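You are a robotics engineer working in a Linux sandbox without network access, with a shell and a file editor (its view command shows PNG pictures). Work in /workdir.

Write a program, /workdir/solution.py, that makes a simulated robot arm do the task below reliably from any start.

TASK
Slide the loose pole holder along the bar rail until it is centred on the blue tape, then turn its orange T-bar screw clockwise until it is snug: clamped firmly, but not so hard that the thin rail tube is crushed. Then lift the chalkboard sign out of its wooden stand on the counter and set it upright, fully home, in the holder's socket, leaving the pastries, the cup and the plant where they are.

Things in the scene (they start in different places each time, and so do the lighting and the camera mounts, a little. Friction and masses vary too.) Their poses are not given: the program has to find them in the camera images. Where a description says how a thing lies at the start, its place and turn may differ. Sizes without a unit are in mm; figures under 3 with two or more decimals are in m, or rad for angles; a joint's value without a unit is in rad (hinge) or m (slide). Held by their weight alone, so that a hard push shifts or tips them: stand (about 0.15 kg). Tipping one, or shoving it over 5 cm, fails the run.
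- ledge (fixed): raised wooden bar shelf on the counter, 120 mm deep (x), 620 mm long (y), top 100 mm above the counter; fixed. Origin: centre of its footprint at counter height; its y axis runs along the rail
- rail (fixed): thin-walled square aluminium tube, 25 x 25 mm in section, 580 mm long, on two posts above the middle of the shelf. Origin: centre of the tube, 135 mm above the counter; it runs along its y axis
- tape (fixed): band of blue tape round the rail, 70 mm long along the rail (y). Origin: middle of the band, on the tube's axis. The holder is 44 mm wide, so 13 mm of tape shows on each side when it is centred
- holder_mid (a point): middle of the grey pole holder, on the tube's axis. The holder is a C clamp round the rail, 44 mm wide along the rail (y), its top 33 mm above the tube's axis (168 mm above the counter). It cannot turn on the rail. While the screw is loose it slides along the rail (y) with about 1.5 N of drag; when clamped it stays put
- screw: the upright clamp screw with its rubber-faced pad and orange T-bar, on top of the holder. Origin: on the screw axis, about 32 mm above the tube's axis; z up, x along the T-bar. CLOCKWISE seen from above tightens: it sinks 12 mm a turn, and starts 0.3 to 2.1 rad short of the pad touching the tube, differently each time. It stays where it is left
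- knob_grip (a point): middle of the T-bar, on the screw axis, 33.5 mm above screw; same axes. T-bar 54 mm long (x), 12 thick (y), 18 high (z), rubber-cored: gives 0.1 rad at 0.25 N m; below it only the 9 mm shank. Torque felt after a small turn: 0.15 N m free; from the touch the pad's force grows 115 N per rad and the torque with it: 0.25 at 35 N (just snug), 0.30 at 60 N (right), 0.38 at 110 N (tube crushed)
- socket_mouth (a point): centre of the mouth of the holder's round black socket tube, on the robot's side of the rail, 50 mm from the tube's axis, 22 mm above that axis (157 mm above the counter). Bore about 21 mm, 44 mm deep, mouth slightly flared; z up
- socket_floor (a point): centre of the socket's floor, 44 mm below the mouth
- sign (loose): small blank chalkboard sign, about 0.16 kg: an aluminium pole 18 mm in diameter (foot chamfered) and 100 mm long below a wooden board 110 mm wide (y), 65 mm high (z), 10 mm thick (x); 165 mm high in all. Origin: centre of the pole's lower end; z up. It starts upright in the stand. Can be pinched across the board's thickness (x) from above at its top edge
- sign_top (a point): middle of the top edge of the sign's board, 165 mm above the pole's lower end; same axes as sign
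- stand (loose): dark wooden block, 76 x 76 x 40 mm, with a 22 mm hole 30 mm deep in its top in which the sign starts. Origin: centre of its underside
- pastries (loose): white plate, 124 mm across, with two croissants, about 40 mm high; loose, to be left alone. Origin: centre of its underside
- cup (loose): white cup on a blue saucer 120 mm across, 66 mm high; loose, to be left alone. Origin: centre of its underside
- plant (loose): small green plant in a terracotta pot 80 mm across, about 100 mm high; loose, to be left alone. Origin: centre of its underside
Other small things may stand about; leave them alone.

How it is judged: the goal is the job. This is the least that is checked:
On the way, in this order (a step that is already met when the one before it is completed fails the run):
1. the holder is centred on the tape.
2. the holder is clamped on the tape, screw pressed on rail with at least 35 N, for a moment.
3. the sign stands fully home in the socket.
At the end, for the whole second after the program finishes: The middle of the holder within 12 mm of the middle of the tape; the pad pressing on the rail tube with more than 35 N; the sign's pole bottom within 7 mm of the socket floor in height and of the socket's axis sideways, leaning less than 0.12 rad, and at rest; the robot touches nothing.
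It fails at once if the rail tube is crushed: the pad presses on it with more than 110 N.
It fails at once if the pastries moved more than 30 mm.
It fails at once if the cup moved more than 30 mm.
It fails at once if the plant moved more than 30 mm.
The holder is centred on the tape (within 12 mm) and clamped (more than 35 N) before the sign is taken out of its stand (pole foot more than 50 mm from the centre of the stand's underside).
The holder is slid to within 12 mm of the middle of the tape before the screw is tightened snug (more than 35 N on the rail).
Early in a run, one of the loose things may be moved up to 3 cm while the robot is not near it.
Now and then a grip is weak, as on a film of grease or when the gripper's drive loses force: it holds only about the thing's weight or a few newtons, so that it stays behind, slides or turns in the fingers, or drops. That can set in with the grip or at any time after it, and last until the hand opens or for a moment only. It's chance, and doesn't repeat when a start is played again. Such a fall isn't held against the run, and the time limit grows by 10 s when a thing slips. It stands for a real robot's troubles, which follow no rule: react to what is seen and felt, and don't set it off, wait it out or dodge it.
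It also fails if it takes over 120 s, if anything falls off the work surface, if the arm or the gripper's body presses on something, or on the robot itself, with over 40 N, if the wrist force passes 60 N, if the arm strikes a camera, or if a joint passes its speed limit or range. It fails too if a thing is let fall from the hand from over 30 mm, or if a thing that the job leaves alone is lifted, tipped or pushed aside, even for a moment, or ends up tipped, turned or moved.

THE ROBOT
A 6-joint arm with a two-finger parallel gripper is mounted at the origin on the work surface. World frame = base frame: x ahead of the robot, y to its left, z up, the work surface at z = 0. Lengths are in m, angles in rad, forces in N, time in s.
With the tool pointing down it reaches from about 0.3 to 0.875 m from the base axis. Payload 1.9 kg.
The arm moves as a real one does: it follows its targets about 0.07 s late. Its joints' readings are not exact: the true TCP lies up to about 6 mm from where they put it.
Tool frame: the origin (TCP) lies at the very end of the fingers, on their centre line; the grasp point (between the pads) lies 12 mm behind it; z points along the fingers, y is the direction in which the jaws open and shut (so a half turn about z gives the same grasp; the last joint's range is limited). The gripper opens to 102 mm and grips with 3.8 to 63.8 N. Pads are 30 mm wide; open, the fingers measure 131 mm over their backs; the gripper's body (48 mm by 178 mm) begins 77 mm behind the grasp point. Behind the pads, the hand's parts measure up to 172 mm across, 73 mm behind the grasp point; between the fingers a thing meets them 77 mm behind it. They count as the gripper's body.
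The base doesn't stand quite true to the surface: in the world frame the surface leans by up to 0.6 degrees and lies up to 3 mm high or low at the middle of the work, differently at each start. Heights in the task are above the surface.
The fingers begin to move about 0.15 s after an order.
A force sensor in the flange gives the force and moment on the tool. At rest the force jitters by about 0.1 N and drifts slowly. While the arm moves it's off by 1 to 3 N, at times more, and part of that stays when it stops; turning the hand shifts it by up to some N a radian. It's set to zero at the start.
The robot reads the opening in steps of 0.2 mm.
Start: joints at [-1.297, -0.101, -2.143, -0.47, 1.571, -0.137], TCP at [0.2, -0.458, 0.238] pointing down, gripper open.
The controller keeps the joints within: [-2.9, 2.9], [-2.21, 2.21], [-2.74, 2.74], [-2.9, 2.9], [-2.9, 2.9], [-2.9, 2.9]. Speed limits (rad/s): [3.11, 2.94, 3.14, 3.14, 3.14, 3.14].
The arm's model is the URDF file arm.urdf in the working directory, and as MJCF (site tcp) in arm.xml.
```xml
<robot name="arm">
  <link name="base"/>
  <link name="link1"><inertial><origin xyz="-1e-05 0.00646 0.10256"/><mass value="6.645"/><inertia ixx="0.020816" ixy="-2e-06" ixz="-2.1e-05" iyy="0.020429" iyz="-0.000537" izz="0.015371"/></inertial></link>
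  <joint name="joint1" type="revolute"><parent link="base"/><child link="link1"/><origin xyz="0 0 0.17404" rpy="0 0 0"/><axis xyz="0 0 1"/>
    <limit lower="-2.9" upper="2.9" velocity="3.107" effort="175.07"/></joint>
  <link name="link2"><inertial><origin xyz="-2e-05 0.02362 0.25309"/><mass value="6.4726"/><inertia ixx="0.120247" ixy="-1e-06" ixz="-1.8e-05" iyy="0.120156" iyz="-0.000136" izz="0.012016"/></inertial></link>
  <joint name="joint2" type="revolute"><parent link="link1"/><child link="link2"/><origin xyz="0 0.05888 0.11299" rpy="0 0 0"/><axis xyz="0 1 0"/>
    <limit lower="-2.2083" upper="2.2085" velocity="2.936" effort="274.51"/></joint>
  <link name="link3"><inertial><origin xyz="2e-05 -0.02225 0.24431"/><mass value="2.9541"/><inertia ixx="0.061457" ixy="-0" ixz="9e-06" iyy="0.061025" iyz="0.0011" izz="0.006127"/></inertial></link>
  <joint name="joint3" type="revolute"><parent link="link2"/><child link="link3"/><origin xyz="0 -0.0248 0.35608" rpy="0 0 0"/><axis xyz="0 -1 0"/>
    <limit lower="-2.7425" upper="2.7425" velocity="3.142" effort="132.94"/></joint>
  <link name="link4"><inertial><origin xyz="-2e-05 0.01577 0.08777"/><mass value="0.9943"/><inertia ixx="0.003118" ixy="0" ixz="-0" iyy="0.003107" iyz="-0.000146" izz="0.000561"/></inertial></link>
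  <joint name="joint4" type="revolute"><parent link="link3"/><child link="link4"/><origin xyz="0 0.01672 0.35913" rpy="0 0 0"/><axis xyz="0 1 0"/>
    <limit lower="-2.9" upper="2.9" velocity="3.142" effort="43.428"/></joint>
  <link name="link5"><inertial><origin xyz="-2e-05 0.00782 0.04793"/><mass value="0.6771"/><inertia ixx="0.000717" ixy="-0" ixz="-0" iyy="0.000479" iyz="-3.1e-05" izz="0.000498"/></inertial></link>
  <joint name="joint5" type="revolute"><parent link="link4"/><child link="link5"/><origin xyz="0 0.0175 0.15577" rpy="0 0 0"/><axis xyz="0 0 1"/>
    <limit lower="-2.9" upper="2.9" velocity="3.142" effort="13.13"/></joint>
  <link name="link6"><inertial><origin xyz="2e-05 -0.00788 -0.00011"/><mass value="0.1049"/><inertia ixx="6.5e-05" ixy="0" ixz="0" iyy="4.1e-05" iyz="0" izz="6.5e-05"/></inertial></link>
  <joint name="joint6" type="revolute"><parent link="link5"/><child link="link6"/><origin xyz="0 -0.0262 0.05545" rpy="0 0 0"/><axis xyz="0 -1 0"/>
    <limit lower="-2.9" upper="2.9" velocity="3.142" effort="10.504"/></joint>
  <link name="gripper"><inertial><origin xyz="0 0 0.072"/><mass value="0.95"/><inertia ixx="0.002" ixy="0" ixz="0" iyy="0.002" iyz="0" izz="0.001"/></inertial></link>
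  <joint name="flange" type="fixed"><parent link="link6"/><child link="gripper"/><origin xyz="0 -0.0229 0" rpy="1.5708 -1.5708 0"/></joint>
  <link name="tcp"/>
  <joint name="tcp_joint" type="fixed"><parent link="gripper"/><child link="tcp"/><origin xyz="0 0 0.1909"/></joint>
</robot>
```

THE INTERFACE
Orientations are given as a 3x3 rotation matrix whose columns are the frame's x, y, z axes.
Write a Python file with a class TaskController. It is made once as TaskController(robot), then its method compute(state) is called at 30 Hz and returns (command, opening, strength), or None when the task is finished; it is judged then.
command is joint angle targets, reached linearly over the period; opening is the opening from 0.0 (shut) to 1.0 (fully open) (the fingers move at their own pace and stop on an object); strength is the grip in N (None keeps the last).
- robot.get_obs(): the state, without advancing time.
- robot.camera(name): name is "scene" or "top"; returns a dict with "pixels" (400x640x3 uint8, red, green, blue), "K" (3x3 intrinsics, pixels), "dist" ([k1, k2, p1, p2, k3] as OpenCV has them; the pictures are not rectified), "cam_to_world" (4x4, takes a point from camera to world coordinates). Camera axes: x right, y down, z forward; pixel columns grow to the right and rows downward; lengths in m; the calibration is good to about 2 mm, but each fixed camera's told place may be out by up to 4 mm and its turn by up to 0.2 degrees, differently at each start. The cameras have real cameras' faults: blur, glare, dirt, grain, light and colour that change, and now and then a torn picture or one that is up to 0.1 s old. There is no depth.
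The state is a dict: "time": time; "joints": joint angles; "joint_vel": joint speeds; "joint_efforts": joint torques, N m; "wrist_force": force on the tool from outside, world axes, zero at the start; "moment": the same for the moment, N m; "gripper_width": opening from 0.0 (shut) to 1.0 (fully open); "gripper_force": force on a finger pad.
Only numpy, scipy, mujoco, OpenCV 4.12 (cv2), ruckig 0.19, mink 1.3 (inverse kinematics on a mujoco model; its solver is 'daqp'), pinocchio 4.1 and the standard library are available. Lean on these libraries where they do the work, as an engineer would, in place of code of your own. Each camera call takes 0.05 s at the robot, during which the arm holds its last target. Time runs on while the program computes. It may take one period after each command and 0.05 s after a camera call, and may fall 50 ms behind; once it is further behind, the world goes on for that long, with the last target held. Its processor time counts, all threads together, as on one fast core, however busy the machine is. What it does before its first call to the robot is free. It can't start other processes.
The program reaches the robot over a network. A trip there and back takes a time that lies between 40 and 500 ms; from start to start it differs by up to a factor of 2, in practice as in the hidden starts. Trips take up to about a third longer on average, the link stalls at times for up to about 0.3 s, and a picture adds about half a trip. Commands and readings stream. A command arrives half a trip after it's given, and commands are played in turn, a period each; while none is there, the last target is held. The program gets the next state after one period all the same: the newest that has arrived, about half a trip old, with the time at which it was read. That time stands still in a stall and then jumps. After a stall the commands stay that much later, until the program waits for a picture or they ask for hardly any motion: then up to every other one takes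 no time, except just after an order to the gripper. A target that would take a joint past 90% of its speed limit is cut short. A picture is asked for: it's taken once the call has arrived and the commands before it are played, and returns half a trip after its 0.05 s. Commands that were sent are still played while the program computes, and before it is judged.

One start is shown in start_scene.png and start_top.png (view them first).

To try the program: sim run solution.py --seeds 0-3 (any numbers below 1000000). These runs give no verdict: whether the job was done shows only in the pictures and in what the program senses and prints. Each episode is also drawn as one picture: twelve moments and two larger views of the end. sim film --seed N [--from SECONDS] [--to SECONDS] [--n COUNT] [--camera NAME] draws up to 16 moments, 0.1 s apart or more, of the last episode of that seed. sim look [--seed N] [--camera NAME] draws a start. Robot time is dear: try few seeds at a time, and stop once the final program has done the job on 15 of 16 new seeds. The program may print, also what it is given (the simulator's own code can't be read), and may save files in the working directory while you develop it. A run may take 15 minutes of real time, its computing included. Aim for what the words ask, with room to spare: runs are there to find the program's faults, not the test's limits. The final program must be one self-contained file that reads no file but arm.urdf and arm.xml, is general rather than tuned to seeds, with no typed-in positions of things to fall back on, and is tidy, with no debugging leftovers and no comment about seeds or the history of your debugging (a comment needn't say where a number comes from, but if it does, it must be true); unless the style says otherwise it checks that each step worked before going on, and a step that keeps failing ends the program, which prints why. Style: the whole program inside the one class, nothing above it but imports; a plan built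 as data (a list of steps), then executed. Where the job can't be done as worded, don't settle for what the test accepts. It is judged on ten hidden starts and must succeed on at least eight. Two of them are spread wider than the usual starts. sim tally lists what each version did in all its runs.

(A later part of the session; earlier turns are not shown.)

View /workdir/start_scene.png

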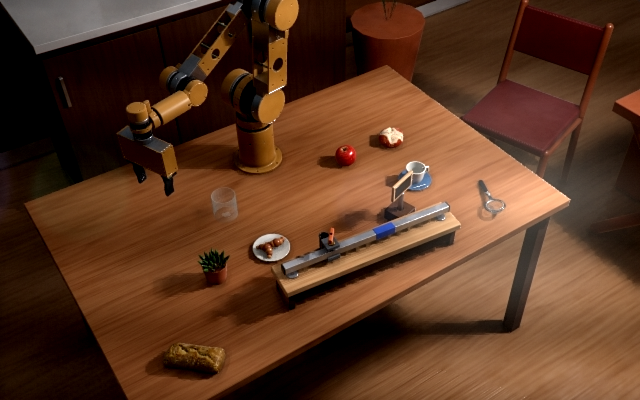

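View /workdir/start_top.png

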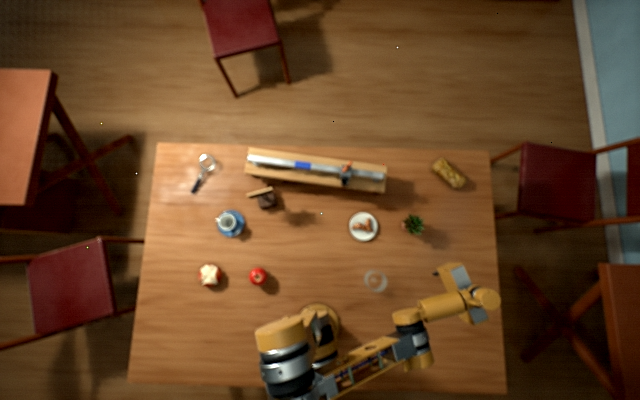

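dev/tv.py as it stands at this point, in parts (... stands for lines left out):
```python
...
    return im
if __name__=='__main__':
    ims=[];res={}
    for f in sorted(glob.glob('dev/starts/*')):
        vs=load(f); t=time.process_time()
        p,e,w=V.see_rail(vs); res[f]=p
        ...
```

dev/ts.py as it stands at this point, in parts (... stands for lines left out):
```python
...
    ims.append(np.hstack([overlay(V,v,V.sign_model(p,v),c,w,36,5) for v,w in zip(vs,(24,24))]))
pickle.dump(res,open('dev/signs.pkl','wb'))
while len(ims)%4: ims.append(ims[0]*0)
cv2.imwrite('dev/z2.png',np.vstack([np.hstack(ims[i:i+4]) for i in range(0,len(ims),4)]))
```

```bash
cd /workdir; cat > solution.py <<'E'
import collections

import cv2
import mink
import mujoco
import numpy as np
import ruckig
from scipy.spatial.transform import Rotation


class TaskController:
    """Clamps the pole holder on the tape and stands the sign in its socket.

    Things are found by fitting simple solid models to both cameras' pictures. The cameras are too coarse for
    the screw and the socket, so the rail and the holder are also felt with the fingers, and that in turn
    calibrates the cameras. A pose of the hand is (x, y, z, yaw) with the fingers pointing down.
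    """

    Step = collections.namedtuple("Step", "name action tries resume")

    class Failed(Exception):
        """A step did not work; the message says why."""

    PERIOD = 1 / 30
    FULL_OPENING = 0.102
    TRAVEL_Z = 0.29

    RAIL_Z = 0.135
    RAIL_WIDTH = 0.025
    SOCKET_X = -0.05
    MOUTH_Z = 0.157
    SOCKET_DEPTH = 0.044
    BAR_THICKNESS = 0.012
    BOARD_Z = 0.1425            # the middle of the sign's board, in the stand
    FOOT_TO_BOARD = 0.1325      # from the pole's lower end to the middle of the board
    PAD_WIDTH = 0.03
    FLANGE_TO_PADS = 0.18

    THREAD = 0.012 / (2 * np.pi)    # m per rad, and N m per N
    FREE_TORQUE = 0.15
    SNUG_TORQUE = 0.345
    TORQUE_PER_TURN = 0.55          # N m per rad of the hand, once the pad touches
    BAR_STIFFNESS = 2.4             # N m per rad
    SCREW_DAMPING = 0.07            # N m per rad/s

    CELL = 0.0035                   # of the maps in which things are searched for
    FINE = 5                        # samples along a pixel's side when a model is drawn
    BLUR = {"scene": 0.55, "top": 1.0}
    CAMERA_ERROR = {"scene": 0.007, "top": 0.004}
    ANGLE_STEPS = {"yaw": 0.015, "rail yaw": 0.006, "bar": 0.07, "roll": 0.015, "pitch": 0.015, "stand yaw": 0.04}
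    SHADES = {"background": (1.0, 0.72, 0.45), "shelf": (1.1, 0.92, 0.6), "rail": (0.95, 0.9, 0.85),
              "tape": (0.3, 0.45, 1.0), "holder": (0.55, 0.54, 0.52), "socket": (0.4, 0.33, 0.26),
              "bore": (0.05, 0.05, 0.05), "nut": (0.85, 0.68, 0.4), "shank": (0.6, 0.45, 0.3),
              "bar": (1.2, 0.68, 0.36), "stand": (0.5, 0.34, 0.27), "pole": (0.7, 0.5, 0.36),
              "board": (1.2, 1.0, 0.75), "slate": (0.28, 0.22, 0.17)}
    HOLDER_PARTS = ("holder", "socket", "bar")
    SIGN_PARTS = ("stand", "pole", "board")

    def __init__(self, robot):
        cv2.setNumThreads(1)
        self.robot = robot
        model = mujoco.MjModel.from_xml_path("arm.xml")
        self.kinematics = mink.Configuration(model)
        self.tcp_task = mink.FrameTask("tcp", "site", position_cost=1.0, orientation_cost=1.0)
        self.history = collections.deque(maxlen=90)
        self.joints = self.pose = self.parking = None
        self.opening, self.strength = self.FULL_OPENING, 10.0
        self.rail = self.sign = self.held = None
        self.screw_torque = self.FREE_TORQUE
        self.misses = 0
        self.plan = self.make_plan()
        self.program = self.execute()

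    # ------------------------------------------------------------------ the plan

    def make_plan(self):
        """The steps in order. Each checks its own result; after a failure the plan resumes at `resume`."""
        return [
            self.Step("find the holder", self.find_holder, 4, "find the holder"),
            self.Step("slide the holder", self.slide_holder, 3, "find the holder"),
            self.Step("check the slide", self.check_slide, 4, "slide the holder"),
            self.Step("feel the rail", self.feel_rail, 3, "feel the rail"),
            self.Step("grip the T-bar", self.grip_bar, 3, "grip the T-bar"),
            self.Step("tighten the screw", self.tighten_screw, 5, "grip the T-bar"),
            self.Step("check the clamp", self.check_clamp, 3, "check the clamp"),
            self.Step("find the sign", self.find_sign, 4, "find the sign"),
            self.Step("lift the sign", self.lift_sign, 4, "find the sign"),
            self.Step("carry the sign", self.carry_sign, 3, "find the sign"),
            self.Step("seat the sign", self.seat_sign, 8, "carry the sign"),
            self.Step("check the sign", self.check_sign, 2, "check the sign"),
        ]

    def execute(self):
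        names = [step.name for step in self.plan]
        failures = collections.Counter()
        index = 0
        while index < len(self.plan):
            step = self.plan[index]
            try:
                yield from step.action()
                index += 1
            except self.Failed as reason:
                failures[step.name] += 1
                if failures[step.name] >= step.tries:
                    print(f"Stopped: could not {step.name}: {reason}")
                    return
                print(f"Could not {step.name}: {reason}; trying again")
                index = names.index(step.resume)
        print("Done: the holder is clamped on the tape and the sign stands in its socket")

    def compute(self, state):
        if self.joints is None:
            self.joints = np.array(state["joints"])
            self.pose = self.forward(self.joints)
            self.parking = np.r_[self.pose[:2], self.TRAVEL_Z, self.pose[3]]
        if not self.history or state["time"] > self.history[-1]["time"]:
            self.history.append({"time": state["time"], "pose": self.forward(state["joints"]),
                                 "rates": np.array(state["joint_vel"]),
                                 "wrench": np.r_[state["wrist_force"], state["moment"]],
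                                 "width": state["gripper_width"] * self.FULL_OPENING, "grip": state["gripper_force"]})
        try:
            next(self.program)
        except StopIteration:
            return None
        return self.joints, self.opening / self.FULL_OPENING, self.strength

    def require(self, condition, reason):
        if not condition:
            raise self.Failed(reason)

    # ------------------------------------------------------------------ the steps

    def find_holder(self):
        views = yield from self.look()
        self.rail = self.see_rail(views)

    def slide_holder(self):
        """Pinches the holder's body lightly, which centres it between the fingers, and takes it to the tape."""
        yaw = self.rail["rail yaw"]
        yield from self.reach(self.on_rail(0, self.rail["holder"], 0.024, yaw), 0.084)
        width, _ = yield from self.pinch(5.0)
        if width < 0.04:
            yield from self.release(0.084)
            yield from self.move(self.pose - [0, 0, 0.007, 0], 0.03)
            width, _ = yield from self.pinch(5.0)
        self.require(0.04 < width < 0.06, f"the fingers closed to {width * 1000:.0f} mm on the 44 mm holder")
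        yield from self.move(self.on_rail(0, 0, self.pose[2] - self.RAIL_Z, yaw), 0.12)
        yield from self.settle()
        self.left_at = self.sensed("pose") if abs(self.sensed("width") - width) < 0.002 else None
        yield from self.release(0.084)

    def check_slide(self):
        """Sees how far the holder is from the tape's middle, and how far the cameras are out along the rail."""
        self.rail = self.see_holder((yield from self.look()))
        self.require(self.left_at is not None, "the holder slipped in the fingers")
        error = self.in_rail(self.left_at)[1] - self.rail["holder"]
        self.require(abs(error) < 0.02, "the holder is not where the hand left it")
        self.correct_cameras(0, error)
        self.require(abs(self.rail["holder"]) < 0.009, f"it is {self.rail['holder'] * 1000:.0f} mm off the tape's middle")

    def feel_rail(self):
        """Closes the fingers lightly across the rail. They stop when the first one touches, so the opening and
        the direction of the push tell where the rail's axis is."""
        beside = 0.065 * self.rail["free side"]
        yield from self.reach(self.on_rail(0, beside, -0.004, self.rail["rail yaw"] + np.pi / 2), 0.064)
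        width, wrench = yield from self.pinch(4.0)
        push = self.side_force(wrench) @ self.turn(self.rail["rail yaw"])[:, 0]
        across = self.in_rail(self.sensed("pose"))[0] + np.sign(push) * (width - self.RAIL_WIDTH) / 2
        yield from self.release(0.064)
        self.require(0.023 < width < 0.06, f"the fingers closed to {width * 1000:.0f} mm on the 25 mm rail")
        self.require(width < 0.027 or abs(push) > 3, "the fingers stopped short of the rail")
        self.correct_cameras(across, 0)

    def grip_bar(self):
        """Lines the fingers up with the T-bar by a touch too light to turn it, then grips it."""
        yaw = self.rail["rail yaw"] + self.rail["bar"]
        yield from self.reach(self.on_rail(0, self.rail["holder"], 0.052 - self.rail["sunk"], yaw), 0.05, wrist=-1.2)
        for _ in range(4):
            width, wrench = yield from self.pinch(4.0)
            self.require(width > 0.009, "there is nothing between the fingers")
            gap = width - self.BAR_THICKNESS
            if gap < 0.001:
                break
            jaws = self.turn(self.pose[3])[:, 1]
            one_sided = np.clip(self.side_force(wrench) @ jaws / (2 * self.strength), -1, 1)
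            twist = np.sign(wrench[5]) * (1 - abs(one_sided)) * min(gap / self.PAD_WIDTH + 0.04, 0.6)
            yield from self.release(0.06)
            yield from self.move(self.pose + np.r_[jaws * one_sided * gap / 2, twist])
        self.require(gap < 0.001, "the fingers do not lie flat on the T-bar")
        self.rail["bar"] = self.pose[3] - self.rail["rail yaw"]
        yield from self.squeeze(30.0)
        if self.screw_torque < 0.2:
            yield from self.move(self.pose - np.r_[self.turn(self.rail["rail yaw"])[:, 1] * self.in_rail(self.pose)[1], 0], 0.02)
            yield from self.settle()

    def tighten_screw(self):
        """Turns clockwise, following the thread down and giving way to side loads. The readings come late, so
        the hand is never sent further past the last reading than the torque there leaves room for."""
        start, rate, torque = self.pose[3], 0.0, 0.0
        try:
            while True:
                recent = list(self.history)[-4:]
                wrench = self.sensed("wrench") - self.unloaded
                spin = np.mean([reading["rates"][5] for reading in recent])
                torque = wrench[5] + self.THREAD * wrench[2] - self.SCREW_DAMPING * spin
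                self.require(recent[-1]["width"] < self.BAR_THICKNESS + 0.0012, "the T-bar turned in the fingers")
                self.require(np.linalg.norm(wrench[:3]) < 35, "the screw pushes the hand aside")
                reached = self.sensed("pose")[3]
                self.screw_torque = max(self.screw_torque, torque - 0.01)
                room = 0.7 * (self.SNUG_TORQUE - self.screw_torque) / self.TORQUE_PER_TURN
                room += max(0, min(self.screw_torque - torque, 0.1)) / self.BAR_STIFFNESS
                if torque > self.SNUG_TORQUE - 0.06:
                    break
                self.require(self.joints[5] < 2.8 or self.pose[3] < reached - 0.01, "the wrist is at the end of its range")
                self.require(self.rail["sunk"] < 3.2 * self.THREAD, "the screw turns without getting tight")
                rate = np.clip(min((self.pose[3] - reached + room) / 0.15, (2.82 - self.joints[5]) / 0.15), 0, min(0.55, rate + 0.1))
                yield from self.screw(rate * self.PERIOD, wrench)
            for _ in range(6):
                yield from self.settle(8)
                wrench = self.sensed("wrench", 8) - self.unloaded
                torque = wrench[5] + self.THREAD * wrench[2]
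                self.screw_torque = max(self.screw_torque, torque)
                self.require(self.sensed("width") < self.BAR_THICKNESS + 0.0012, "the T-bar turned in the fingers")
                reached = self.sensed("pose")[3]
                if torque > self.SNUG_TORQUE - 0.01:
                    break
                angle = min((self.SNUG_TORQUE - torque) / self.TORQUE_PER_TURN, 0.1)
                self.require(self.joints[5] + angle < 2.87, "the wrist is at the end of its range")
                for _ in range(8):
                    yield from self.screw(angle / 8, wrench)
            self.require(torque > self.SNUG_TORQUE - 0.01, "the torque does not rise")
        except self.Failed:
            yield from self.let_go_of_bar(torque)
            raise
        yield from self.let_go_of_bar(torque)

    def screw(self, angle, wrench):
        """One period of turning the screw."""
        load = np.r_[self.side_force(wrench)[:2], wrench[2]]
        give = 2.5e-5 * self.PERIOD * (load - np.clip(load, -2.5, 2.5))
        self.rail["sunk"] += angle * self.THREAD
        self.aim(self.pose + np.r_[give, 0] - [0, 0, angle * self.THREAD, angle])
        yield

    def let_go_of_bar(self, torque):
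        """Unwinds the T-bar's rubber core, notes where the screw is, and opens the fingers."""
        pose, gap = self.sensed("pose"), self.sensed("width") - self.BAR_THICKNESS
        lag = max(torque, 0) / self.BAR_STIFFNESS + max(gap, 0) / self.PAD_WIDTH
        self.rail["holder"] = self.in_rail(pose)[1]
        self.rail["bar"] = pose[3] + lag - self.rail["rail yaw"]
        yield from self.move(np.r_[self.pose[:3], pose[3] + lag], guard=np.inf)
        yield from self.release(0.05)

    def check_clamp(self):
        """Sees that the holder stayed on the tape. Its place is known by touch, which calibrates the cameras."""
        felt = self.rail["holder"]
        seen = self.see_holder((yield from self.look()))
        self.require(abs(seen["holder"]) < 0.008, f"the holder is {seen['holder'] * 1000:.0f} mm off the tape's middle")
        self.rail = seen
        self.correct_cameras(0, felt - seen["holder"])
        self.fresh_views = True

    def find_sign(self):
        if not self.fresh_views:
            yield from self.look()
        self.fresh_views = False
        self.sign = self.see_sign(self.views)

    def lift_sign(self):
        middle, R = self.sign_pose(self.sign)
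        grasp = middle - 0.006 * R[:, 2]
        yield from self.reach(np.r_[grasp, self.sign["yaw"] + np.pi / 2], 0.05)
        width, _ = yield from self.pinch(14.0, speed=0.05)
        self.require(0.008 < width < 0.013, f"the fingers closed to {width * 1000:.0f} mm on the 10 mm board")
        self.held = {"slide": 0.0, "rise": 0.006, "roll": 0.0}
        yield from self.move(self.pose + [0, 0, 0.02, 0], 0.04)
        yield from self.settle(8)
        self.weight = self.unloaded[2] - self.sensed("wrench", 8)[2]
        yield from self.move(np.r_[self.pose[:2], 0.38, self.pose[3]], 0.25)

    def carry_sign(self):
        """Takes the sign above the socket, facing the scene camera, and sees how it hangs in the fingers."""
        mouth = self.on_rail(self.SOCKET_X, self.rail["holder"], 0, 0)
        toward = self.views[0]["eye"] - mouth[:3]
        yaw = self.wrist_yaw(mouth, np.arctan2(toward[1], toward[0]) + np.pi / 2)
        yield from self.move(np.r_[self.pose[:2], 0.38, self.pose[3]], 0.25)
        yield from self.move(np.r_[mouth[:2], 0.38, yaw], 0.35)
        yield from self.settle()
        self.require(self.sensed("width") > 0.008, "the sign fell out of the fingers")
        self.held = self.see_held()

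    def seat_sign(self):
        mouth = self.on_rail(self.SOCKET_X, self.rail["holder"], self.MOUTH_Z - self.RAIL_Z, 0)
        yaw = self.wrist_yaw(mouth, self.rail["rail yaw"] + np.pi / 2)
        middle, R = self.sign_pose(self.held_pose(self.held, np.r_[0, 0, 0, yaw]))
        entry = np.r_[mouth[:3] - (middle - self.FOOT_TO_BOARD * R[:, 2]), yaw]
        yield from self.move(entry + [0, 0, 0.012, 0], 0.2)
        yield from self.settle(8)
        free = self.sensed("wrench", 8)
        while self.sensed("wrench")[2] - free[2] < 4 and self.pose[2] > entry[2] - self.SOCKET_DEPTH - 0.012:
            lead = self.sensed("pose", 1)[2] - self.pose[2]
            self.aim(self.pose - [0, 0, np.clip((0.008 - lead) / 0.1, 0, 0.015) * self.PERIOD, 0])
            yield
        touch = self.sensed("pose")
        self.depth = depth = entry[2] - touch[2]
        yield from self.settle()
        self.require(depth > self.SOCKET_DEPTH - 0.012, f"the pole stopped {depth * 1000:.0f} mm into the socket")
        yield from self.release(0.05)

    def check_sign(self):
        yield from self.look()

    # ------------------------------------------------------------------ frames

    @staticmethod
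    def turn(yaw):
        c, s = np.cos(yaw), np.sin(yaw)
        return np.array([[c, -s, 0], [s, c, 0], [0, 0, 1]])

    def rail_frame(self, rail):
        """The middle of the tape, and axes across the rail (away from the robot), along it and up."""
        return np.array([rail["x"], rail["y"], self.RAIL_Z]), self.turn(rail["rail yaw"])

    def on_rail(self, across, along, up, yaw):
        origin, R = self.rail_frame(self.rail)
        return np.r_[origin + R @ [across, along, up], yaw]

    def in_rail(self, pose):
        origin, R = self.rail_frame(self.rail)
        return (pose[:3] - origin) @ R

    @staticmethod
    def shift(p, view):
        """Where this camera sees things, less where they are."""
        return np.array([p["dx " + view["name"]], p["dy " + view["name"]], 0.0])

    def shifts(self):
        return {key: value for key, value in self.rail.items() if key[:3] in ("dx ", "dy ")}

    def correct_cameras(self, across, along):
        """Moves the rail to where it was felt, and books the difference as the cameras' error."""
        for axis, error in zip("xy", self.turn(self.rail["rail yaw"]) @ [across, along, 0]):
            self.rail[axis] += error
            for name in self.BLUR:
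                self.rail[f"d{axis} {name}"] -= error

    def sign_pose(self, p):
        """The middle of the sign's board, and the sign's axes."""
        R = self.turn(p["yaw"]) @ Rotation.from_rotvec([p["roll"], p["pitch"], 0]).as_matrix()
        return np.array([p["x"], p["y"], p["z"]]), R

    def held_pose(self, held, hand):
        """The sign's parameters from those of its place between the fingers."""
        p = {**self.shifts(), "x": 0, "y": 0, "z": 0, "yaw": hand[3] - np.pi / 2, "roll": held["roll"], "pitch": 0}
        middle = hand[:3] + self.sign_pose(p)[1] @ [0, held["slide"], held["rise"]]
        return {**p, **dict(zip("xyz", middle))}

    # ------------------------------------------------------------------ the arm and the hand

    def forward(self, joints):
        self.kinematics.update(np.array(joints))
        position = self.kinematics.get_transform_frame_to_world("tcp", "site").translation()
        return np.r_[position, joints[0] - joints[5]]

    def aim(self, pose):
        """Sets the joint targets for a pose close to the last one."""
        rotation = mink.SO3.from_matrix(self.turn(pose[3]) @ np.diag([1.0, -1.0, -1.0]))
        self.tcp_task.set_target(mink.SE3.from_rotation_and_translation(rotation, pose[:3]))
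        self.kinematics.update(self.joints)
        for _ in range(2):
            self.kinematics.integrate_inplace(mink.solve_ik(self.kinematics, [self.tcp_task], 1.0, "daqp", 1e-8), 1.0)
        self.joints, self.pose = self.kinematics.q.copy(), np.array(pose)

    def wrist_yaw(self, place, yaw, wrist=None):
        """Of the yaws that give the same grasp, the nearest one, or the one that puts the last joint nearest `wrist`."""
        base = self.joints[0] + np.arctan2(place[1], place[0]) - np.arctan2(self.pose[1], self.pose[0])
        wanted = base - (np.clip(base - self.pose[3], -1.1, 1.1) if wrist is None else wrist)
        return yaw + np.pi * np.round((wanted - yaw) / np.pi)

    def sensed(self, key, count=4):
        return np.mean([reading[key] for reading in list(self.history)[-count:]], axis=0)

    def side_force(self, wrench):
        """The level force on the pads, from the moment at the flange, which is the steadier reading."""
        return np.array([-wrench[4], wrench[3], 0.0]) / self.FLANGE_TO_PADS

    def move(self, goal, speed=0.6, guard=30.0):
        """A straight move. It stops, backs off and fails if the hand meets more than `guard` newtons."""
        request = ruckig.InputParameter(4)
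        request.current_position, request.target_position = list(self.pose), list(goal)
        request.max_velocity = [speed] * 3 + [2.0]
        request.max_acceleration = [min(1.5, 5 * speed)] * 3 + [6.0]
        request.max_jerk = [10.0] * 3 + [40.0]
        request.synchronization = ruckig.Synchronization.Phase
        path = ruckig.Trajectory(4)
        ruckig.Ruckig(4).calculate(request, path)
        before = self.sensed("wrench")[:3]
        for time in np.arange(0, path.duration, self.PERIOD) + self.PERIOD:
            self.aim(np.array(path.at_time(min(time, path.duration))[0]))
            yield
            if np.linalg.norm(self.sensed("wrench", 2)[:3]) > guard + np.linalg.norm(before):
                yield from self.move(self.history[-8]["pose"], 0.2, np.inf)
                yield from self.settle()
                raise self.Failed("the hand ran into something")

    def settle(self, count=3):
        """Waits until `count` readings in a row show the arm at rest at its target."""
        since = self.history[-1]["time"]
        for _ in range(75):
            yield
            recent = list(self.history)[-count:]
            if recent[0]["time"] > since and all(
                    np.all(np.abs(reading["pose"] - self.pose) < [0.003, 0.003, 0.003, 0.008])
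                    and np.abs(reading["rates"]).max() < 0.02 for reading in recent):
                return

    def rise(self, opening):
        """Lets go and takes the hand straight up, clear of everything."""
        if self.opening == 0:
            yield from self.release(opening)
        yield from self.move(np.r_[self.pose[:2], max(self.pose[2], self.TRAVEL_Z - 0.04), self.pose[3]], 0.3)

    def reach(self, goal, opening, wrist=None):
        """Brings the open hand to a pose from above."""
        goal = np.r_[goal[:3], self.wrist_yaw(goal, goal[3], wrist)]
        if np.any(np.abs(goal - self.pose) > [0.01, 0.01, 0.01, 0.4]):
            yield from self.rise(0.06)
            self.opening = opening
            yield from self.move(np.r_[goal[:2], self.TRAVEL_Z - 0.04, goal[3]])
        elif self.opening == 0:
            yield from self.release(opening)
        yield from self.move(goal, 0.15)

    def pinch(self, strength, speed=0.12):
        """Closes the fingers from rest. Returns their opening, and the wrench that the touch added."""
        yield from self.settle()
        before, self.strength = self.sensed("width"), strength
        for _ in range(90):
            self.opening = max(0.0, self.opening - speed * self.PERIOD)
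            yield
            widths = [reading["width"] for reading in list(self.history)[-6:]]
            if widths[-1] > before - 0.001:
                self.unloaded = self.sensed("wrench", 8)
            elif np.ptp(widths) < 0.0003:
                break
        self.opening = 0.0
        return self.sensed("width"), self.sensed("wrench") - self.unloaded

    def squeeze(self, strength):
        self.strength = strength
        for _ in range(40):
            yield
            if self.sensed("grip", 2) > 0.8 * strength:
                return
        yield from self.release(0.05)
        raise self.Failed("the grip is weak")

    def release(self, opening):
        self.opening = opening
        for _ in range(60):
            yield
            if self.sensed("width", 1) > opening - 0.008:
                return

    # ------------------------------------------------------------------ pictures

    def look(self):
        """Parks the arm out of the cameras' way and takes a view with each."""
        if np.linalg.norm(self.pose[:2] - self.parking[:2]) > 0.01:
            yield from self.rise(0.06)
            yield from self.move(np.r_[self.parking[:3], self.wrist_yaw(self.parking, self.pose[3])])
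        self.views = [self.take_view(name) for name in self.BLUR]
        yield
        return self.views

    def take_view(self, name):
        """Two pictures averaged, or three if the first two differ, so that a torn one is outvoted."""
        shots = [self.robot.camera(name) for _ in range(2)]
        images = self.even_out(shots)
        difference = np.abs(cv2.blur(images[0] - images[1], (7, 7))).max(axis=2)
        image = images.mean(axis=0)
        if (difference > 30).mean() > 0.003:
            a, b, c = self.even_out(shots + [self.robot.camera(name)])
            image = np.maximum(np.minimum(a, b), np.minimum(np.maximum(a, b), c))
        place = np.array(shots[0]["cam_to_world"])
        return {"name": name, "image": image, "K": np.array(shots[0]["K"]), "dist": np.array(shots[0]["dist"]),
                "R": place[:3, :3], "eye": place[:3, 3]}

    @staticmethod
    def even_out(shots):
        images = np.array([shot["pixels"] for shot in shots], np.float32)
        levels = images[:, ::4, ::4].mean(axis=(1, 2), keepdims=True) + 1
        return images * (levels.mean(axis=0) / levels)

    @staticmethod
    def project(view, points):
        p = (np.asarray(points) - view["eye"]) @ view["R"]
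        x, y = p[..., 0] / p[..., 2], p[..., 1] / p[..., 2]
        k1, k2, p1, p2, k3 = view["dist"]
        r2 = x * x + y * y
        radial = 1 + r2 * (k1 + r2 * (k2 + r2 * k3))
        u = x * radial + 2 * p1 * x * y + p2 * (r2 + 2 * x * x)
        v = y * radial + 2 * p2 * x * y + p1 * (r2 + 2 * y * y)
        K = view["K"]
        return np.stack([K[0, 0] * u + K[0, 2], K[1, 1] * v + K[1, 2]], axis=-1)

    def sample(self, view, image, points):
        """The image's values at a 2D array of world points."""
        pixels = self.project(view, points).astype(np.float32)
        return cv2.remap(image, pixels, None, cv2.INTER_LINEAR, borderMode=cv2.BORDER_REPLICATE)

    @staticmethod
    def grid(xs, ys, z):
        x, y = np.meshgrid(xs, ys, indexing="ij")
        return np.stack([x, y, np.full(x.shape, z)], axis=-1)

    # ------------------------------------------------------------------ seeing the things

    def see_rail(self, views):
        """The rail with its tape, the holder's place along it, the T-bar's angle, and each camera's shift."""
        p = {**self.guess_tape(views), "bar": 0.0, "sunk": 0.0}
        p = self.choose_holder(views, p, [])
        p["free side"] = np.sign(p["holder"]) or 1.0
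        shifts = {f"d{axis} {name}": error for name, error in self.CAMERA_ERROR.items() for axis in "xy"}
        prior = {**p, **dict.fromkeys(shifts, 0.0)}
        spread = {"x": 0.02, "y": 0.02, "rail yaw": 0.1, **shifts}
        p = self.fit(views, self.rail_model, p, spread, [("tape", "rail")], 4, self.bar_room(p, 0.06), prior)
        self.line_yaw = p["rail yaw"]
        p = self.best(views, self.rail_model, self.vary(p, "holder", 0.002, 4), self.HOLDER_PARTS)[0]
        prior.update({"rail yaw": p["rail yaw"]})
        spread.update({"rail yaw": 0.002, "holder": 0.02})
        p = self.fit(views, self.rail_model, p, spread, [("holder", "socket"), ("tape",)], 3, self.bar_room(p, 0.022), prior)
        p["bar"] = prior["bar"] = self.guess_bar(views, p)
        p = self.fit(views, self.rail_model, p, {**spread, "bar": 0.1}, [self.HOLDER_PARTS, ("tape",)], 4, None, prior)
        for parts in (("tape",), self.HOLDER_PARTS):
            self.require(self.best(views, self.rail_model, [p], parts)[1].max() > 0.3, f"the {parts[0]} is not to be seen")
        return p

    def see_holder(self, views):
        """The holder's new place on a rail that has been seen before."""
        p = self.choose_holder(views, self.rail, [-0.01, 0.0, 0.01])
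        spread = {"holder": 0.02, "bar": 0.05, **dict.fromkeys(self.shifts(), 0.001)}
        p = self.fit(views, self.rail_model, p, spread, [self.HOLDER_PARTS + ("tape",)], 6)
        self.require(self.best(views, self.rail_model, [p], self.HOLDER_PARTS)[1].max() > 0.3, "the holder is not to be seen")
        return p

    def choose_holder(self, views, p, expected):
        found = []
        for along in expected + self.guess_holders(views, p):
            guess = {**p, "holder": along, "span": (min(along, 0) - 0.1, max(along, 0) + 0.1)}
            found.append(self.best(views, self.rail_model, self.vary(guess, "holder", 0.0033, 1), self.HOLDER_PARTS))
        return max(found, key=lambda item: item[1].sum())[0]

    def see_sign(self, views):
        """The sign in its stand."""
        upright = {"z": self.BOARD_Z, "roll": 0.0, "pitch": 0.0, "stand x": 0.0, "stand y": 0.0, **self.shifts()}
        spread = {"x": 0.02, "y": 0.02, "z": 0.002, "yaw": 0.3, "stand yaw": 0.3}
        found = []
        for guess in self.guess_signs(views):
            options = [{**upright, **guess, "stand yaw": angle} for angle in np.arange(4) * np.pi / 8]
            p = self.best(views, self.sign_model, options, self.SIGN_PARTS, self.behind_rail)[0]
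            p = self.fit(views, self.sign_model, p, spread, [self.SIGN_PARTS], 2, self.behind_rail)
            found.append(self.best(views, self.sign_model, [p], self.SIGN_PARTS, self.behind_rail))
        p = max(found, key=lambda item: item[1].sum())[0]
        p = self.fit(views, self.sign_model, p, spread, [self.SIGN_PARTS], 3, self.behind_rail, {**p, **upright})
        spread.update({"stand x": 0.001, "stand y": 0.001, "roll": 0.02, "pitch": 0.02})
        p = self.fit(views, self.sign_model, p, spread, [self.SIGN_PARTS], 5, self.behind_rail, {**p, **upright})
        likeness = self.best(views, self.sign_model, [p], self.SIGN_PARTS, self.behind_rail)[1]
        self.require(likeness.max() > 0.5, "no upright sign is to be seen")
        return p

    def see_held(self):
        """How the sign hangs between the fingers."""
        views, hand = [self.take_view("scene")], self.sensed("pose")

        def model(held, view):
            return self.sign_model(self.held_pose(held, hand), view)

        def hidden(view):
            return self.hand_model(hand, view)

        held = self.held
        for key, step, count in (("rise", 0.004, 9), ("slide", 0.003, 4), ("roll", 0.04, 5), ("slide", 0.002, 2)):
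            held = self.best(views, model, self.vary(held, key, step, count), self.SIGN_PARTS, hidden)[0]
        held = self.fit(views, model, held, {"slide": 0.01, "rise": 0.01, "roll": 0.05}, [self.SIGN_PARTS], 6, hidden)
        likeness = self.best(views, model, [held], self.SIGN_PARTS, hidden)[1]
        return held if likeness.max() > 0.4 else self.held

    # ------------------------------------------------------------------ rough searches

    @staticmethod
    def peaks(score, count, radius):
        score, found = score.copy(), []
        for _ in range(count):
            at = np.unravel_index(np.argmax(score), score.shape)
            found.append(at)
            score[tuple(slice(max(0, i - radius), i + radius + 1) for i in at)] = -np.inf
        return found

    def patch(self, image, yaw, xs, ys):
        """Mean of a map over a turned pattern of points, for every place of the pattern's origin."""
        offsets = np.round(self.grid(xs, ys, 0.0).reshape(-1, 3) @ self.turn(yaw)[:2].T / self.CELL).astype(int)
        n, (h, w) = int(np.abs(offsets).max()), image.shape
        padded = cv2.copyMakeBorder(image, n, n, n, n, cv2.BORDER_REPLICATE)
        return sum(padded[n + i:n + i + h, n + j:n + j + w] for i, j in offsets) / len(offsets)

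    def guess_tape(self, views):
        """A blue band of the tape's size, within the arm's reach, that long straight edges run through."""
        area = self.grid(np.arange(0.3, 0.95, self.CELL), np.arange(-0.6, 0.6, self.CELL), self.RAIL_Z + 0.006)
        across, along = np.array([-0.007, 0, 0.007]), np.array([0.005, 0.016, 0.027])
        maps = []
        for view in views:
            r, g, b = cv2.split(self.sample(view, cv2.GaussianBlur(view["image"], (3, 3), 0.7), area))
            blue = np.maximum(0, (b - 0.7 * r - 0.3 * g) / (b + r + 20))
            band = np.zeros_like(blue)
            for yaw in np.arange(-0.9, 0.91, 0.3):
                inside = np.minimum(self.patch(blue, yaw, across, along), self.patch(blue, yaw, across, -along))
                around = [self.patch(blue, yaw, [0.03 * side], [-0.02, 0, 0.02]) for side in (-1, 1)]
                around += [self.patch(blue, yaw, across, [0.05 * side]) for side in (-1, 1)]
                band = np.maximum(band, inside - np.max(around, axis=0))
            maps.append(np.sqrt(band))
        total = sum(cv2.dilate(band, np.ones((5, 5))) + 0.2 * band for band in maps)
        yaws = np.arange(-1.0, 1.0, 0.02)
        strip = self.grid(np.arange(-0.08, 0.08, 0.003), np.arange(-0.2, 0.2, 0.01), 0.0)
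        found = []
        for at in self.peaks(total, 3, 10):
            lines = np.zeros(len(yaws))
            for view in views:
                points = np.concatenate([strip @ self.turn(yaw).T + area[at] for yaw in yaws])
                edges = np.diff(self.sample(view, view["image"], points).reshape(len(yaws), *strip.shape), axis=1)
                edges /= np.linalg.norm(edges, axis=3, keepdims=True) + 8
                lines += (edges.mean(axis=2) ** 2).sum(axis=2).mean(axis=1)
            found.append((total[at] * lines.max(), at, yaws[np.argmax(lines)]))
        _, at, yaw = max(found)
        p = {"x": area[at][0], "y": area[at][1], "rail yaw": yaw}
        for view, band in zip(views, maps):
            near = np.where(np.linalg.norm(area - area[at], axis=2) < 0.014, band, 0)
            own = self.peaks(near, 1, 0)[0] if near.max() > 0.15 else at
            p["dx " + view["name"]], p["dy " + view["name"]] = (area[own] - area[at])[:2]
        return p

    def guess_holders(self, views, p):
        """Places along the rail where a dark socket and a grey body interrupt it."""
        along = np.arange(-0.48, 0.48, 0.003)
        origin, R = self.rail_frame(p)
        total = np.zeros(len(along))
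        for view in views:
            dips = []
            for x0, x1, z, width, gap in ((-0.058, -0.046, 0.022, 5, 10), (-0.03, -0.016, 0.033, 11, 14)):
                points = self.grid(np.linspace(x0, x1, 5), along, z) @ R.T + origin + self.shift(p, view)
                red = np.log(cv2.blur(self.sample(view, view["image"], points).mean(axis=0), (1, width))[:, 0] + 15)
                dips.append(np.maximum(0, np.minimum(np.roll(red, gap), np.roll(red, -gap)) - red))
            score = np.sqrt(dips[0] * (dips[1] + 0.1))
            total += cv2.dilate(score[:, None], np.ones((3, 1)))[:, 0] + 0.2 * score
        return [along[at] for at in self.peaks(total, 4, 10)]

    def guess_bar(self, views, p):
        """The T-bar's angle that leaves the least of the pictures unexplained."""
        angles = np.arange(-15, 15) * np.pi / 30
        cost = np.zeros(len(angles))
        for view in views:
            window = self.window(view, self.bar_room(p, 0.022)(view), ("bar",), None)
            errors = [self.paint(window, self.rail_model({**p, "bar": angle}, view))["error"] for angle in angles]
            cost += np.log(np.mean(np.square(errors), axis=(1, 2)) + 4)
        return angles[np.argmin(2 * cost + np.roll(cost, 1) + np.roll(cost, -1))]

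    def guess_signs(self, views):
        """Places on the robot's side of the rail with a light frame round a dark slate, above a dark block."""
        xs, ys = np.arange(0.25, 0.8, self.CELL), np.arange(-0.6, 0.6, self.CELL)
        yaws = np.arange(-9, 9) * np.pi / 18
        total = np.zeros((len(yaws), len(xs), len(ys)), np.float32)
        for view in views:
            image = cv2.GaussianBlur(view["image"], (3, 3), 0.5)
            light = np.log(np.dstack([image @ np.float32([0.4, 0.6, 0]), image.max(axis=2)]) + 20)
            (_, block), (_, lower), (_, upper), (frame, _) = (
                cv2.split(self.sample(view, light, self.grid(xs, ys, z) + self.shift(self.rail, view)))
                for z in (0.04, 0.13, 0.155, 0.175))
            dark = np.clip(cv2.blur(block, (51, 51)) - cv2.blur(block, (15, 15)), 0, 0.5)
            face, around = np.maximum(lower, upper), cv2.blur(upper, (29, 29))
            sight = self.grid(xs, ys, self.BOARD_Z) - view["eye"]
            sight = (sight[..., :2] / sight[..., 2:]).astype(np.float32)
            for i, yaw in enumerate(yaws):
                edge, slate = [], []
                for third in np.linspace(-0.044, 0.044, 9).reshape(3, 3):
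                    top, *beside = (self.patch(frame, yaw, [x], third) for x in (0, -0.013, 0.013))
                    edge.append(top - 0.7 * np.maximum(*beside) - 0.3 * np.minimum(*beside))
                    slate.append(np.minimum(top, around) - self.patch(face, yaw, [0], 0.9 * third))
                facing = np.abs(sight @ self.turn(yaw)[:2, 0].astype(np.float32)) > 0.25
                score = np.clip(np.min(edge, axis=0), 0, 0.5) + np.clip(np.min(slate, axis=0), 0, 0.8) * facing
                score = np.sqrt(score * (dark + 0.05))
                total[i] += cv2.dilate(score, np.ones((3, 3))) + 0.2 * score
        origin, R = self.rail_frame(self.rail)
        local = (self.grid(xs, ys, 0.0) - origin) @ R
        score = total.max(axis=0) * ((local[..., 0] < -0.09) | (np.abs(local[..., 1]) > 0.45))
        return [{"x": xs[i], "y": ys[j], "yaw": yaws[np.argmax(total[:, i, j])]} for i, j in self.peaks(score, 6, 9)]

    # ------------------------------------------------------------------ models: lists of (name, prism), nearest last

    @staticmethod
    def box(x0, x1, y0, y1, z0, z1):
        """A prism is its outline, anticlockwise, at the bottom and at the top."""
        return np.array([[[x0, y0, z], [x1, y0, z], [x1, y1, z], [x0, y1, z]] for z in (z0, z1)])

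    @staticmethod
    def cylinder(x, radius, z0, z1):
        angles = np.arange(12) * np.pi / 6
        ring = np.c_[x + 1.02 * radius * np.cos(angles), 1.02 * radius * np.sin(angles)]
        return np.array([np.c_[ring, np.full(12, z)] for z in (z0, z1)])

    def rail_model(self, p, view):
        origin, R = self.rail_frame(p)
        eye = (view["eye"] - origin) @ R
        h, w, (first, last) = self.RAIL_WIDTH / 2, 0.022, p["span"]
        cuts = np.linspace(first - 0.03, last + 0.03, 9)
        shelf = [("shelf", self.box(-0.06, 0.06, a, b, -0.035, -0.035)) for a, b in zip(cuts, cuts[1:])]
        cuts = np.r_[np.linspace(first, -0.035, 5), np.linspace(0.035, last, 5)]
        rail = [("tape" if i == 4 else "rail", self.box(-h, h, cuts[i], cuts[i + 1], -h, h)) for i in range(9)]
        if eye[1] < 0:
            rail.reverse()
        at = np.array([0, p["holder"], 0])
        jaw, back, top = ([("holder", self.box(-0.031, x, -w, w, z0, z1) + at)]
                          for x, z0, z1 in ((0.015, -0.029, -0.013), (-0.02, -0.013, 0.017), (0.015, 0.017, 0.033)))
        socket = [("socket", self.cylinder(self.SOCKET_X, 0.016, -0.026, 0.022) + at),
                  ("bore", self.cylinder(self.SOCKET_X, 0.013, 0.022, 0.022) + at)]
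        bar = self.box(-0.027, 0.027, -0.0055, 0.0055, 0.057, 0.075) @ self.turn(p["bar"]).T - [0, 0, p["sunk"]]
        screw = [("nut", self.cylinder(0, 0.012, 0.033, 0.036) + at),
                 ("shank", self.cylinder(0, 0.0045, 0.036, 0.055) + at), ("bar", bar + at)]
        middle = socket + jaw + back + rail + top if eye[0] > 0 else jaw + rail + back + top + socket
        return [(name, prism @ R.T + origin + self.shift(p, view)) for name, prism in shelf + middle + screw]

    def bar_room(self, p, radius):
        """For each view, a disc round the T-bar."""
        origin, R = self.rail_frame(p)
        disc = self.cylinder(0, radius, 0.06, 0.07) + origin + p["holder"] * R[:, 1]
        return lambda view: [("bar", disc + self.shift(p, view))]

    def behind_rail(self, view):
        """What hides the stand from a camera beyond the rail."""
        beyond = self.in_rail(view["eye"])[0] > 0
        return self.rail_model({**self.rail, "span": (-0.45, 0.45)}, view) if beyond else []

    def sign_model(self, p, view):
        middle, R = self.sign_pose(p)
        middle = middle + self.shift(p, view)
        face = 0.005 * np.sign((view["eye"] - middle) @ R[:, 0])
        parts = [("pole", self.cylinder(0, 0.009, 0.03 * ("stand yaw" in p) - self.FOOT_TO_BOARD, -0.0325)),
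                 ("board", self.box(-0.005, 0.005, -0.055, 0.055, -0.0325, 0.0325)),
                 ("slate", self.box(face, face, -0.0465, 0.0465, -0.024, 0.024))]
        parts = [(name, prism @ R.T + middle) for name, prism in parts]
        if "stand yaw" in p:
            base = middle - 0.1175 * R[:, 2] + [p["stand x"], p["stand y"], -0.025]
            parts.insert(0, ("stand", self.box(-0.038, 0.038, -0.038, 0.038, 0, 0.04) @ self.turn(p["stand yaw"]).T + base))
        return parts

    def hand_model(self, hand, view):
        boxes = self.box(-0.017, 0.017, -0.022, 0.022, -0.004, 0.085), self.box(-0.026, 0.026, -0.091, 0.091, 0.08, 0.2)
        return [("hand", box @ self.turn(hand[3]).T + hand[:3] + self.shift(self.rail, view)) for box in boxes]

    # ------------------------------------------------------------------ comparing models with pictures

    def draw(self, view, parts, corner, size, fine):
        """A picture of face numbers, `fine` times finer than the camera's, and the name that goes with each."""
        labels = np.zeros((size[1] * fine, size[0] * fine), np.uint8)
        pixels = self.project(view, np.concatenate([prism.reshape(-1, 3) for _, prism in parts]))
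        pixels = np.round(((pixels - corner + 0.5) * fine - 0.5) * 16).astype(np.int32)
        names, start = ["background"], 0
        for name, prism in parts:
            n = prism.shape[1]
            low, high = pixels[start:start + n].tolist(), pixels[start + n:start + 2 * n].tolist()
            start += 2 * n
            sides = [(i * 4 // n, [low[i - 1], low[i], high[i], high[i - 1]]) for i in range(n)]
            for number, face in sides + [(4, high), (4, low[::-1])]:
                a, b, c = face[0], face[len(face) // 3], face[-(len(face) // 3)]
                if (b[0] - a[0]) * (c[1] - a[1]) < (b[1] - a[1]) * (c[0] - a[0]):
                    cv2.fillConvexPoly(labels, np.array(face, np.int32), min(len(names) + number, 255), cv2.LINE_8, 4)
            names += [name] * 5
        return labels, names

    def window(self, view, parts, names, hidden):
        """The pixels on and around the named parts, but for those that `hidden` covers."""
        parts = [part for part in parts if part[0] in names]
        pixels = self.project(view, np.concatenate([prism.reshape(-1, 3) for _, prism in parts]))
        extent = np.array(view["image"].shape[1::-1])
        corner = np.clip(pixels.min(axis=0).astype(int) - 6, 0, extent - 16)
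        size = np.clip(pixels.max(axis=0).astype(int) + 8, corner + 16, extent) - corner
        disc = cv2.getStructuringElement(cv2.MORPH_ELLIPSE, (7, 7))
        mask = cv2.dilate(self.draw(view, parts, corner, size, 1)[0], disc) > 0
        if hidden and hidden(view):
            mask &= cv2.dilate(self.draw(view, hidden(view), corner, size, 1)[0], np.ones((3, 3))) == 0
        v, u = np.nonzero(mask)
        cells = np.c_[u, v] / 9.0
        nodes = np.unique(np.concatenate([np.floor(cells) + step for step in ((0, 0), (0, 1), (1, 0), (1, 1))]), axis=0)
        smooth = np.maximum(0, 1 - np.abs(cells[:, None] - nodes)).prod(axis=2).astype(np.float32)
        rows, columns = (np.arange(length * self.FINE) // self.FINE for length in size[::-1])
        return {"view": view, "corner": corner, "size": size, "mask": mask, "smooth": smooth,
                "pixel": (rows[:, None] * size[0] + columns).ravel(),
                "seen": view["image"][v + corner[1], u + corner[0]], "weight": np.ones(len(u), np.float32)}

    def as_seen(self, window, sums):
        """From sums over each pixel's samples to what the camera's blur makes of them in the window."""
        image = sums.reshape(*window["mask"].shape, -1).astype(np.float32) / self.FINE ** 2
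        return cv2.GaussianBlur(image, (5, 5), self.BLUR[window["view"]["name"]]).reshape(image.shape)[window["mask"]]

    def labels(self, window, parts):
        return self.draw(window["view"], parts, window["corner"], window["size"], self.FINE)[0].ravel()

    def paint(self, window, parts):
        """Solves for the faces' colours and a smooth background that explain the window best."""
        labels = self.labels(window, parts)
        used = np.union1d(0, np.flatnonzero(np.bincount(labels)))
        column = np.zeros(256, int)
        column[used] = np.arange(len(used))
        counts = np.bincount(window["pixel"] * len(used) + column[labels], minlength=window["mask"].size * len(used))
        share = self.as_seen(window, counts)
        A = np.c_[share[:, 1:], share[:, :1] * window["smooth"]]
        weighted = A.T * window["weight"]
        solver = np.linalg.inv(weighted @ A + 0.02 * np.eye(A.shape[1])).astype(np.float32) @ weighted
        seen = window["seen"] - window["seen"].mean(axis=0)
        colours = solver @ seen
        palette = np.zeros((256, 3), np.float32)
        palette[used[1:]] = colours[:len(used) - 1]
        return {"A": A, "solver": solver, "palette": palette, "error": seen - A @ colours,
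                "behind": window["smooth"] @ colours[len(used) - 1:]}

    def change(self, window, painted, before, after):
        """How the window's pixels change from one state of a painted model to another."""
        a, b = self.labels(window, before), self.labels(window, after)
        where = np.flatnonzero(a != b)
        a, b = a[where], b[where]
        steps = np.c_[painted["palette"][b] - painted["palette"][a], (b == 0) * 1.0 - (a == 0)]
        image = self.as_seen(window, np.stack([np.bincount(window["pixel"][where], step, window["mask"].size) for step in steps.T], axis=1))
        return image[:, :3] + image[:, 3:] * painted["behind"]

    def fit(self, views, model, start, spread, groups, rounds, hidden=None, prior=None):
        """Robust Gauss-Newton fit of the parameters in `spread`, which also says how far each is likely to be
        from `prior`. The colours are free, so the light does not matter. Each group of parts gets a window."""
        p, prior, keys = dict(start), prior or start, list(spread)
        stiffness = np.array([spread[key] for key in keys]) ** -2.0
        steps = np.array([self.ANGLE_STEPS.get(key, 0.0012) for key in keys])
        for round_ in range(rounds):
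            if round_ % 3 == 0:
                windows = [self.window(view, model(p, view), names, hidden) for view in views for names in groups]
            H, g = np.diag(stiffness), stiffness * [prior[key] - p[key] for key in keys]
            for window in (window for window in windows if len(window["seen"]) > 20):
                view = window["view"]
                painted = self.paint(window, model(p, view))
                misfit = np.sqrt((painted["error"] ** 2).mean(axis=1))
                noise = 1.5 * np.median(misfit) + 2.0
                J = np.zeros((len(misfit), 3, len(keys)), np.float32)
                for i, (key, step) in enumerate(zip(keys, steps)):
                    if key[:3] not in ("dx ", "dy ") or key[3:] == view["name"]:
                        before, after = (model({**p, key: p[key] + d}, view) for d in (-step, step))
                        J[..., i] = self.change(window, painted, before, after) / (2 * step)
                J = J.reshape(len(misfit), -1)
                J -= painted["A"] @ (painted["solver"] @ J)
                weighted = (J * window["weight"][:, None]).reshape(-1, len(keys)).T / (8 * noise ** 2)
                H += weighted @ J.reshape(-1, len(keys))
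                g += weighted @ painted["error"].ravel()
                window["weight"] = 1 / (1 + (misfit / (2 * noise)) ** 2)
            for key, step in zip(keys, np.clip(1.3 * np.linalg.solve(H, g), -3 * steps, 3 * steps)):
                p[key] += float(step)
        return p

    def likeness(self, window, parts):
        """Correlation of a window's edges with those of the model in its usual colours."""
        view, (u, v), (w, h) = window["view"], window["corner"], window["size"]
        labels, names = self.draw(view, parts, window["corner"], window["size"], 3)
        drawn = cv2.resize(np.float32([self.SHADES[name] for name in names])[labels], (w, h), interpolation=cv2.INTER_AREA)
        drawn = cv2.GaussianBlur(drawn, (5, 5), self.BLUR[view["name"]])
        a, b = ((cv2.GaussianBlur(image, (0, 0), 0.8) - cv2.GaussianBlur(image, (0, 0), 2.0))[window["mask"]]
                for image in (drawn, view["image"][v:v + h, u:u + w]))
        return float((a * b).sum() / np.sqrt((a * a).sum() * ((b * b).sum() + b.size) + 1e-9))

    @staticmethod
    def vary(p, key, step, count):
        return [{**p, key: p[key] + i * step} for i in range(-count, count + 1)]

    def best(self, views, model, options, names, hidden=None):
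        """The one of several parameter sets that looks most like the views, and its likeness to each."""
        scores = np.zeros((len(options), len(views)))
        for i, view in enumerate(views):
            models = [model(p, view) for p in options]
            window = self.window(view, sum(models, []), names, hidden)
            if len(window["seen"]) > 20:
                scores[:, i] = [self.likeness(window, parts) for parts in models]
        winner = np.argmax(scores.sum(axis=1))
        return options[winner], scores[winner]
E
cat > dev/tail.py <<'E'


import pickle as _pk
_Base = TaskController
class TaskController(_Base):
    def __init__(self, robot):
        self.D = {'log': [], 'shots': [], 'events': []}; self.tag = ''; me = self
        class R:
            def camera(s, n):
                c = robot.camera(n); me.D['shots'].append(dict(c, name=n, tag=me.tag, time=me.now(), pose=me.pose.copy())); return c
            def get_obs(s): return robot.get_obs()
        np.set_printoptions(suppress=True, precision=3, linewidth=200)
        super().__init__(R())
    def now(self): return self.history[-1]['time']
    def make_plan(self):
        def wrap(st):
            def act():
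                self.tag = st.name; t = self.now(); self.notes = []
                try: yield from st.action()
                finally:
                    self.D['events'].append((st.name, t, self.now(), *[dict(d) if d else None for d in (self.rail, self.sign, self.held)]))
                    print('%5.1f %s: %s' % (self.now(), st.name, ' '.join(self.notes)), self.info(st.name))
            return st._replace(action=act)
        return [wrap(s) for s in super().make_plan()]
    def info(self, n):
        f = lambda d, ks: ' '.join('%s=%.1f' % (k, d[k] * 1e3) for k in ks) if d else ''
        if n == 'find the holder': return f(self.rail, ['x', 'y', 'rail yaw', 'holder', 'bar'])
        if n in ('check the slide', 'feel the rail', 'check the clamp'): return f(self.rail, ['holder', 'bar', 'dx scene', 'dy scene', 'dx top', 'dy top'])
        if n == 'tighten the screw': return 'T=%.3f turned=%.2f' % (self.screw_torque, self.rail['sunk'] / self.THREAD)
        if n == 'find the sign': return f(self.sign, ['x', 'y', 'z', 'yaw', 'roll', 'pitch'])
        if n == 'lift the sign': return 'weight=%.2f' % getattr(self, 'weight', 0)
        if n == 'carry the sign': return f(self.held, ['slide', 'rise', 'roll'])
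        if n == 'seat the sign': return 'depth=%.1f' % (getattr(self, 'depth', 0) * 1e3)
        return ''
    def best(self, views, model, options, *a):
        r = super().best(views, model, options, *a)
        if len(options) == 1 and hasattr(self, 'notes'): self.notes.append('L' + '/'.join('%.2f' % v for v in r[1]))
        return r
    def pinch(self, *a, **k):
        w, wr = yield from super().pinch(*a, **k)
        self.notes.append('w=%.1f g=%.1f Mz=%.2f' % (w * 1e3, self.sensed('grip'), wr[5])); return w, wr
    def compute(self, state):
        r = super().compute(state)
        self.D['log'].append(dict(state, cmd=self.pose.copy(), tcp=self.history[-1]['pose'], tag=self.tag, op=self.opening))
        if r is None or (state['time'] > 118 and not self.D.get('saved')):
            self.D['saved'] = True
            k = int(abs(self.D['shots'][0]['cam_to_world'][0, 3]) * 1e6); print('id', k)
            _pk.dump(self.D, open('/workdir/dev/run%d.pkl' % k, 'wb'))
        return r
E
cat > dev/go.sh <<'E'
#!/bin/bash
cd /workdir; cat solution.py dev/tail.py $2 > dev/logged.py; sim run dev/logged.py --seeds $1 > dev/o.txt 2>&1; cat dev/o.txt; cat dev/o.txt >> dev/all.txt
mkdir -p dev/runs; python3 - <<'P'
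import re,os
for b in re.split(r'(?m)^seed ',open('dev/o.txt').read())[1:]:
    m=re.search(r' id (\d+)',b)
    if m: os.rename(f'dev/run{m[1]}.pkl','dev/runs/r%s.pkl'%re.match(r'\d+',b)[0])
P
E
chmod +x dev/go.sh
cat > dev/off.py <<'E'
import sys,glob,pickle,time,cv2,numpy as np
sys.path.insert(0,'/workdir')
from solution import TaskController
class Fake:
    def __init__(s,shots): s.shots=shots; s.n={}
    def camera(s,n):
        l=[c for c in s.shots if c['name']==n]; i=s.n[n]=s.n.get(n,-1)+1; return l[i%len(l)]
def views(V,shots):
    V.robot=Fake(shots); return [V.take_view(n) for n in ('scene','top') if any(c['name']==n for c in shots)]
def overlay(V,view,parts,c,w,h,f=7):
    u=V.project(view,c).astype(int)-[w,h]
    im=cv2.resize(np.clip(view['image'][u[1]:u[1]+2*h,u[0]:u[0]+2*w,::-1],0,255).astype(np.uint8),None,fx=f,fy=f,interpolation=cv2.INTER_CUBIC)
    if im.mean()<70: im=cv2.convertScaleAbs(im,alpha=2)
    l=V.draw(view,parts,u,(2*w,2*h),f)[0]
    e=(l!=np.roll(l,1,0))|(l!=np.roll(l,1,1)); im[e]=im[e]//2+np.array([0,127,0],np.uint8)
    return im
def sheet(ims,n,out):
    ims=list(ims)
    while len(ims)%n: ims.append(ims[0]*0)
    cv2.imwrite(out,np.vstack([np.hstack(ims[i:i+n]) for i in range(0,len(ims),n)]))
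def one(f):
    V=TaskController(None); d=pickle.load(open(f,'rb'))
    if isinstance(d,dict): d=[c for c in d['shots'] if c['tag']=='find the holder']
    vs=views(V,d); t=time.process_time()
    try:
        p=V.rail=V.see_rail(vs); t1=time.process_time()-t
        s=V.see_sign(vs); t2=time.process_time()-t-t1
    except V.Failed as e: return f+' FAILED '+str(e),None,None
    L=lambda *a:np.round(V.best(vs,*a)[1],2)
    txt=f'{f[-8:-4]} {V.robot.n} {t1:.1f}s {t2:.1f}s '+' '.join('%s=%.1f'%(k,p[k]*1e3) for k in ('x','y','rail yaw','holder','bar','dx scene','dy scene'))+f" {L(V.rail_model,[p],('tape',))}{L(V.rail_model,[p],V.HOLDER_PARTS)} | "+' '.join('%s=%.0f'%(k,s[k]*1e3) for k in ('x','y','z','yaw','roll','pitch'))+f' {L(V.sign_model,[s],V.SIGN_PARTS,V.behind_rail)}'
    c=V.on_rail(-.01,p['holder'],.015,0)[:3]
    return txt,np.hstack([overlay(V,v,V.rail_model(p,v),c,w,22) for v,w in zip(vs,(19,14))]),np.hstack([overlay(V,v,V.sign_model(s,v),[s['x'],s['y'],.09],24,36,5) for v in vs])
if __name__=='__main__':
    import multiprocessing as mp
    r=mp.Pool(4).map(one,sys.argv[1:] or sorted(glob.glob('dev/starts/*')))
    for x in r: print(x[0])
    sheet([x[1] for x in r if x[1] is not None],4,'dev/z.png'); sheet([x[2] for x in r if x[2] is not None],4,'dev/z2.png')
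E
export OMP_NUM_THREADS=1 OPENBLAS_NUM_THREADS=1; python3 dev/off.py
```

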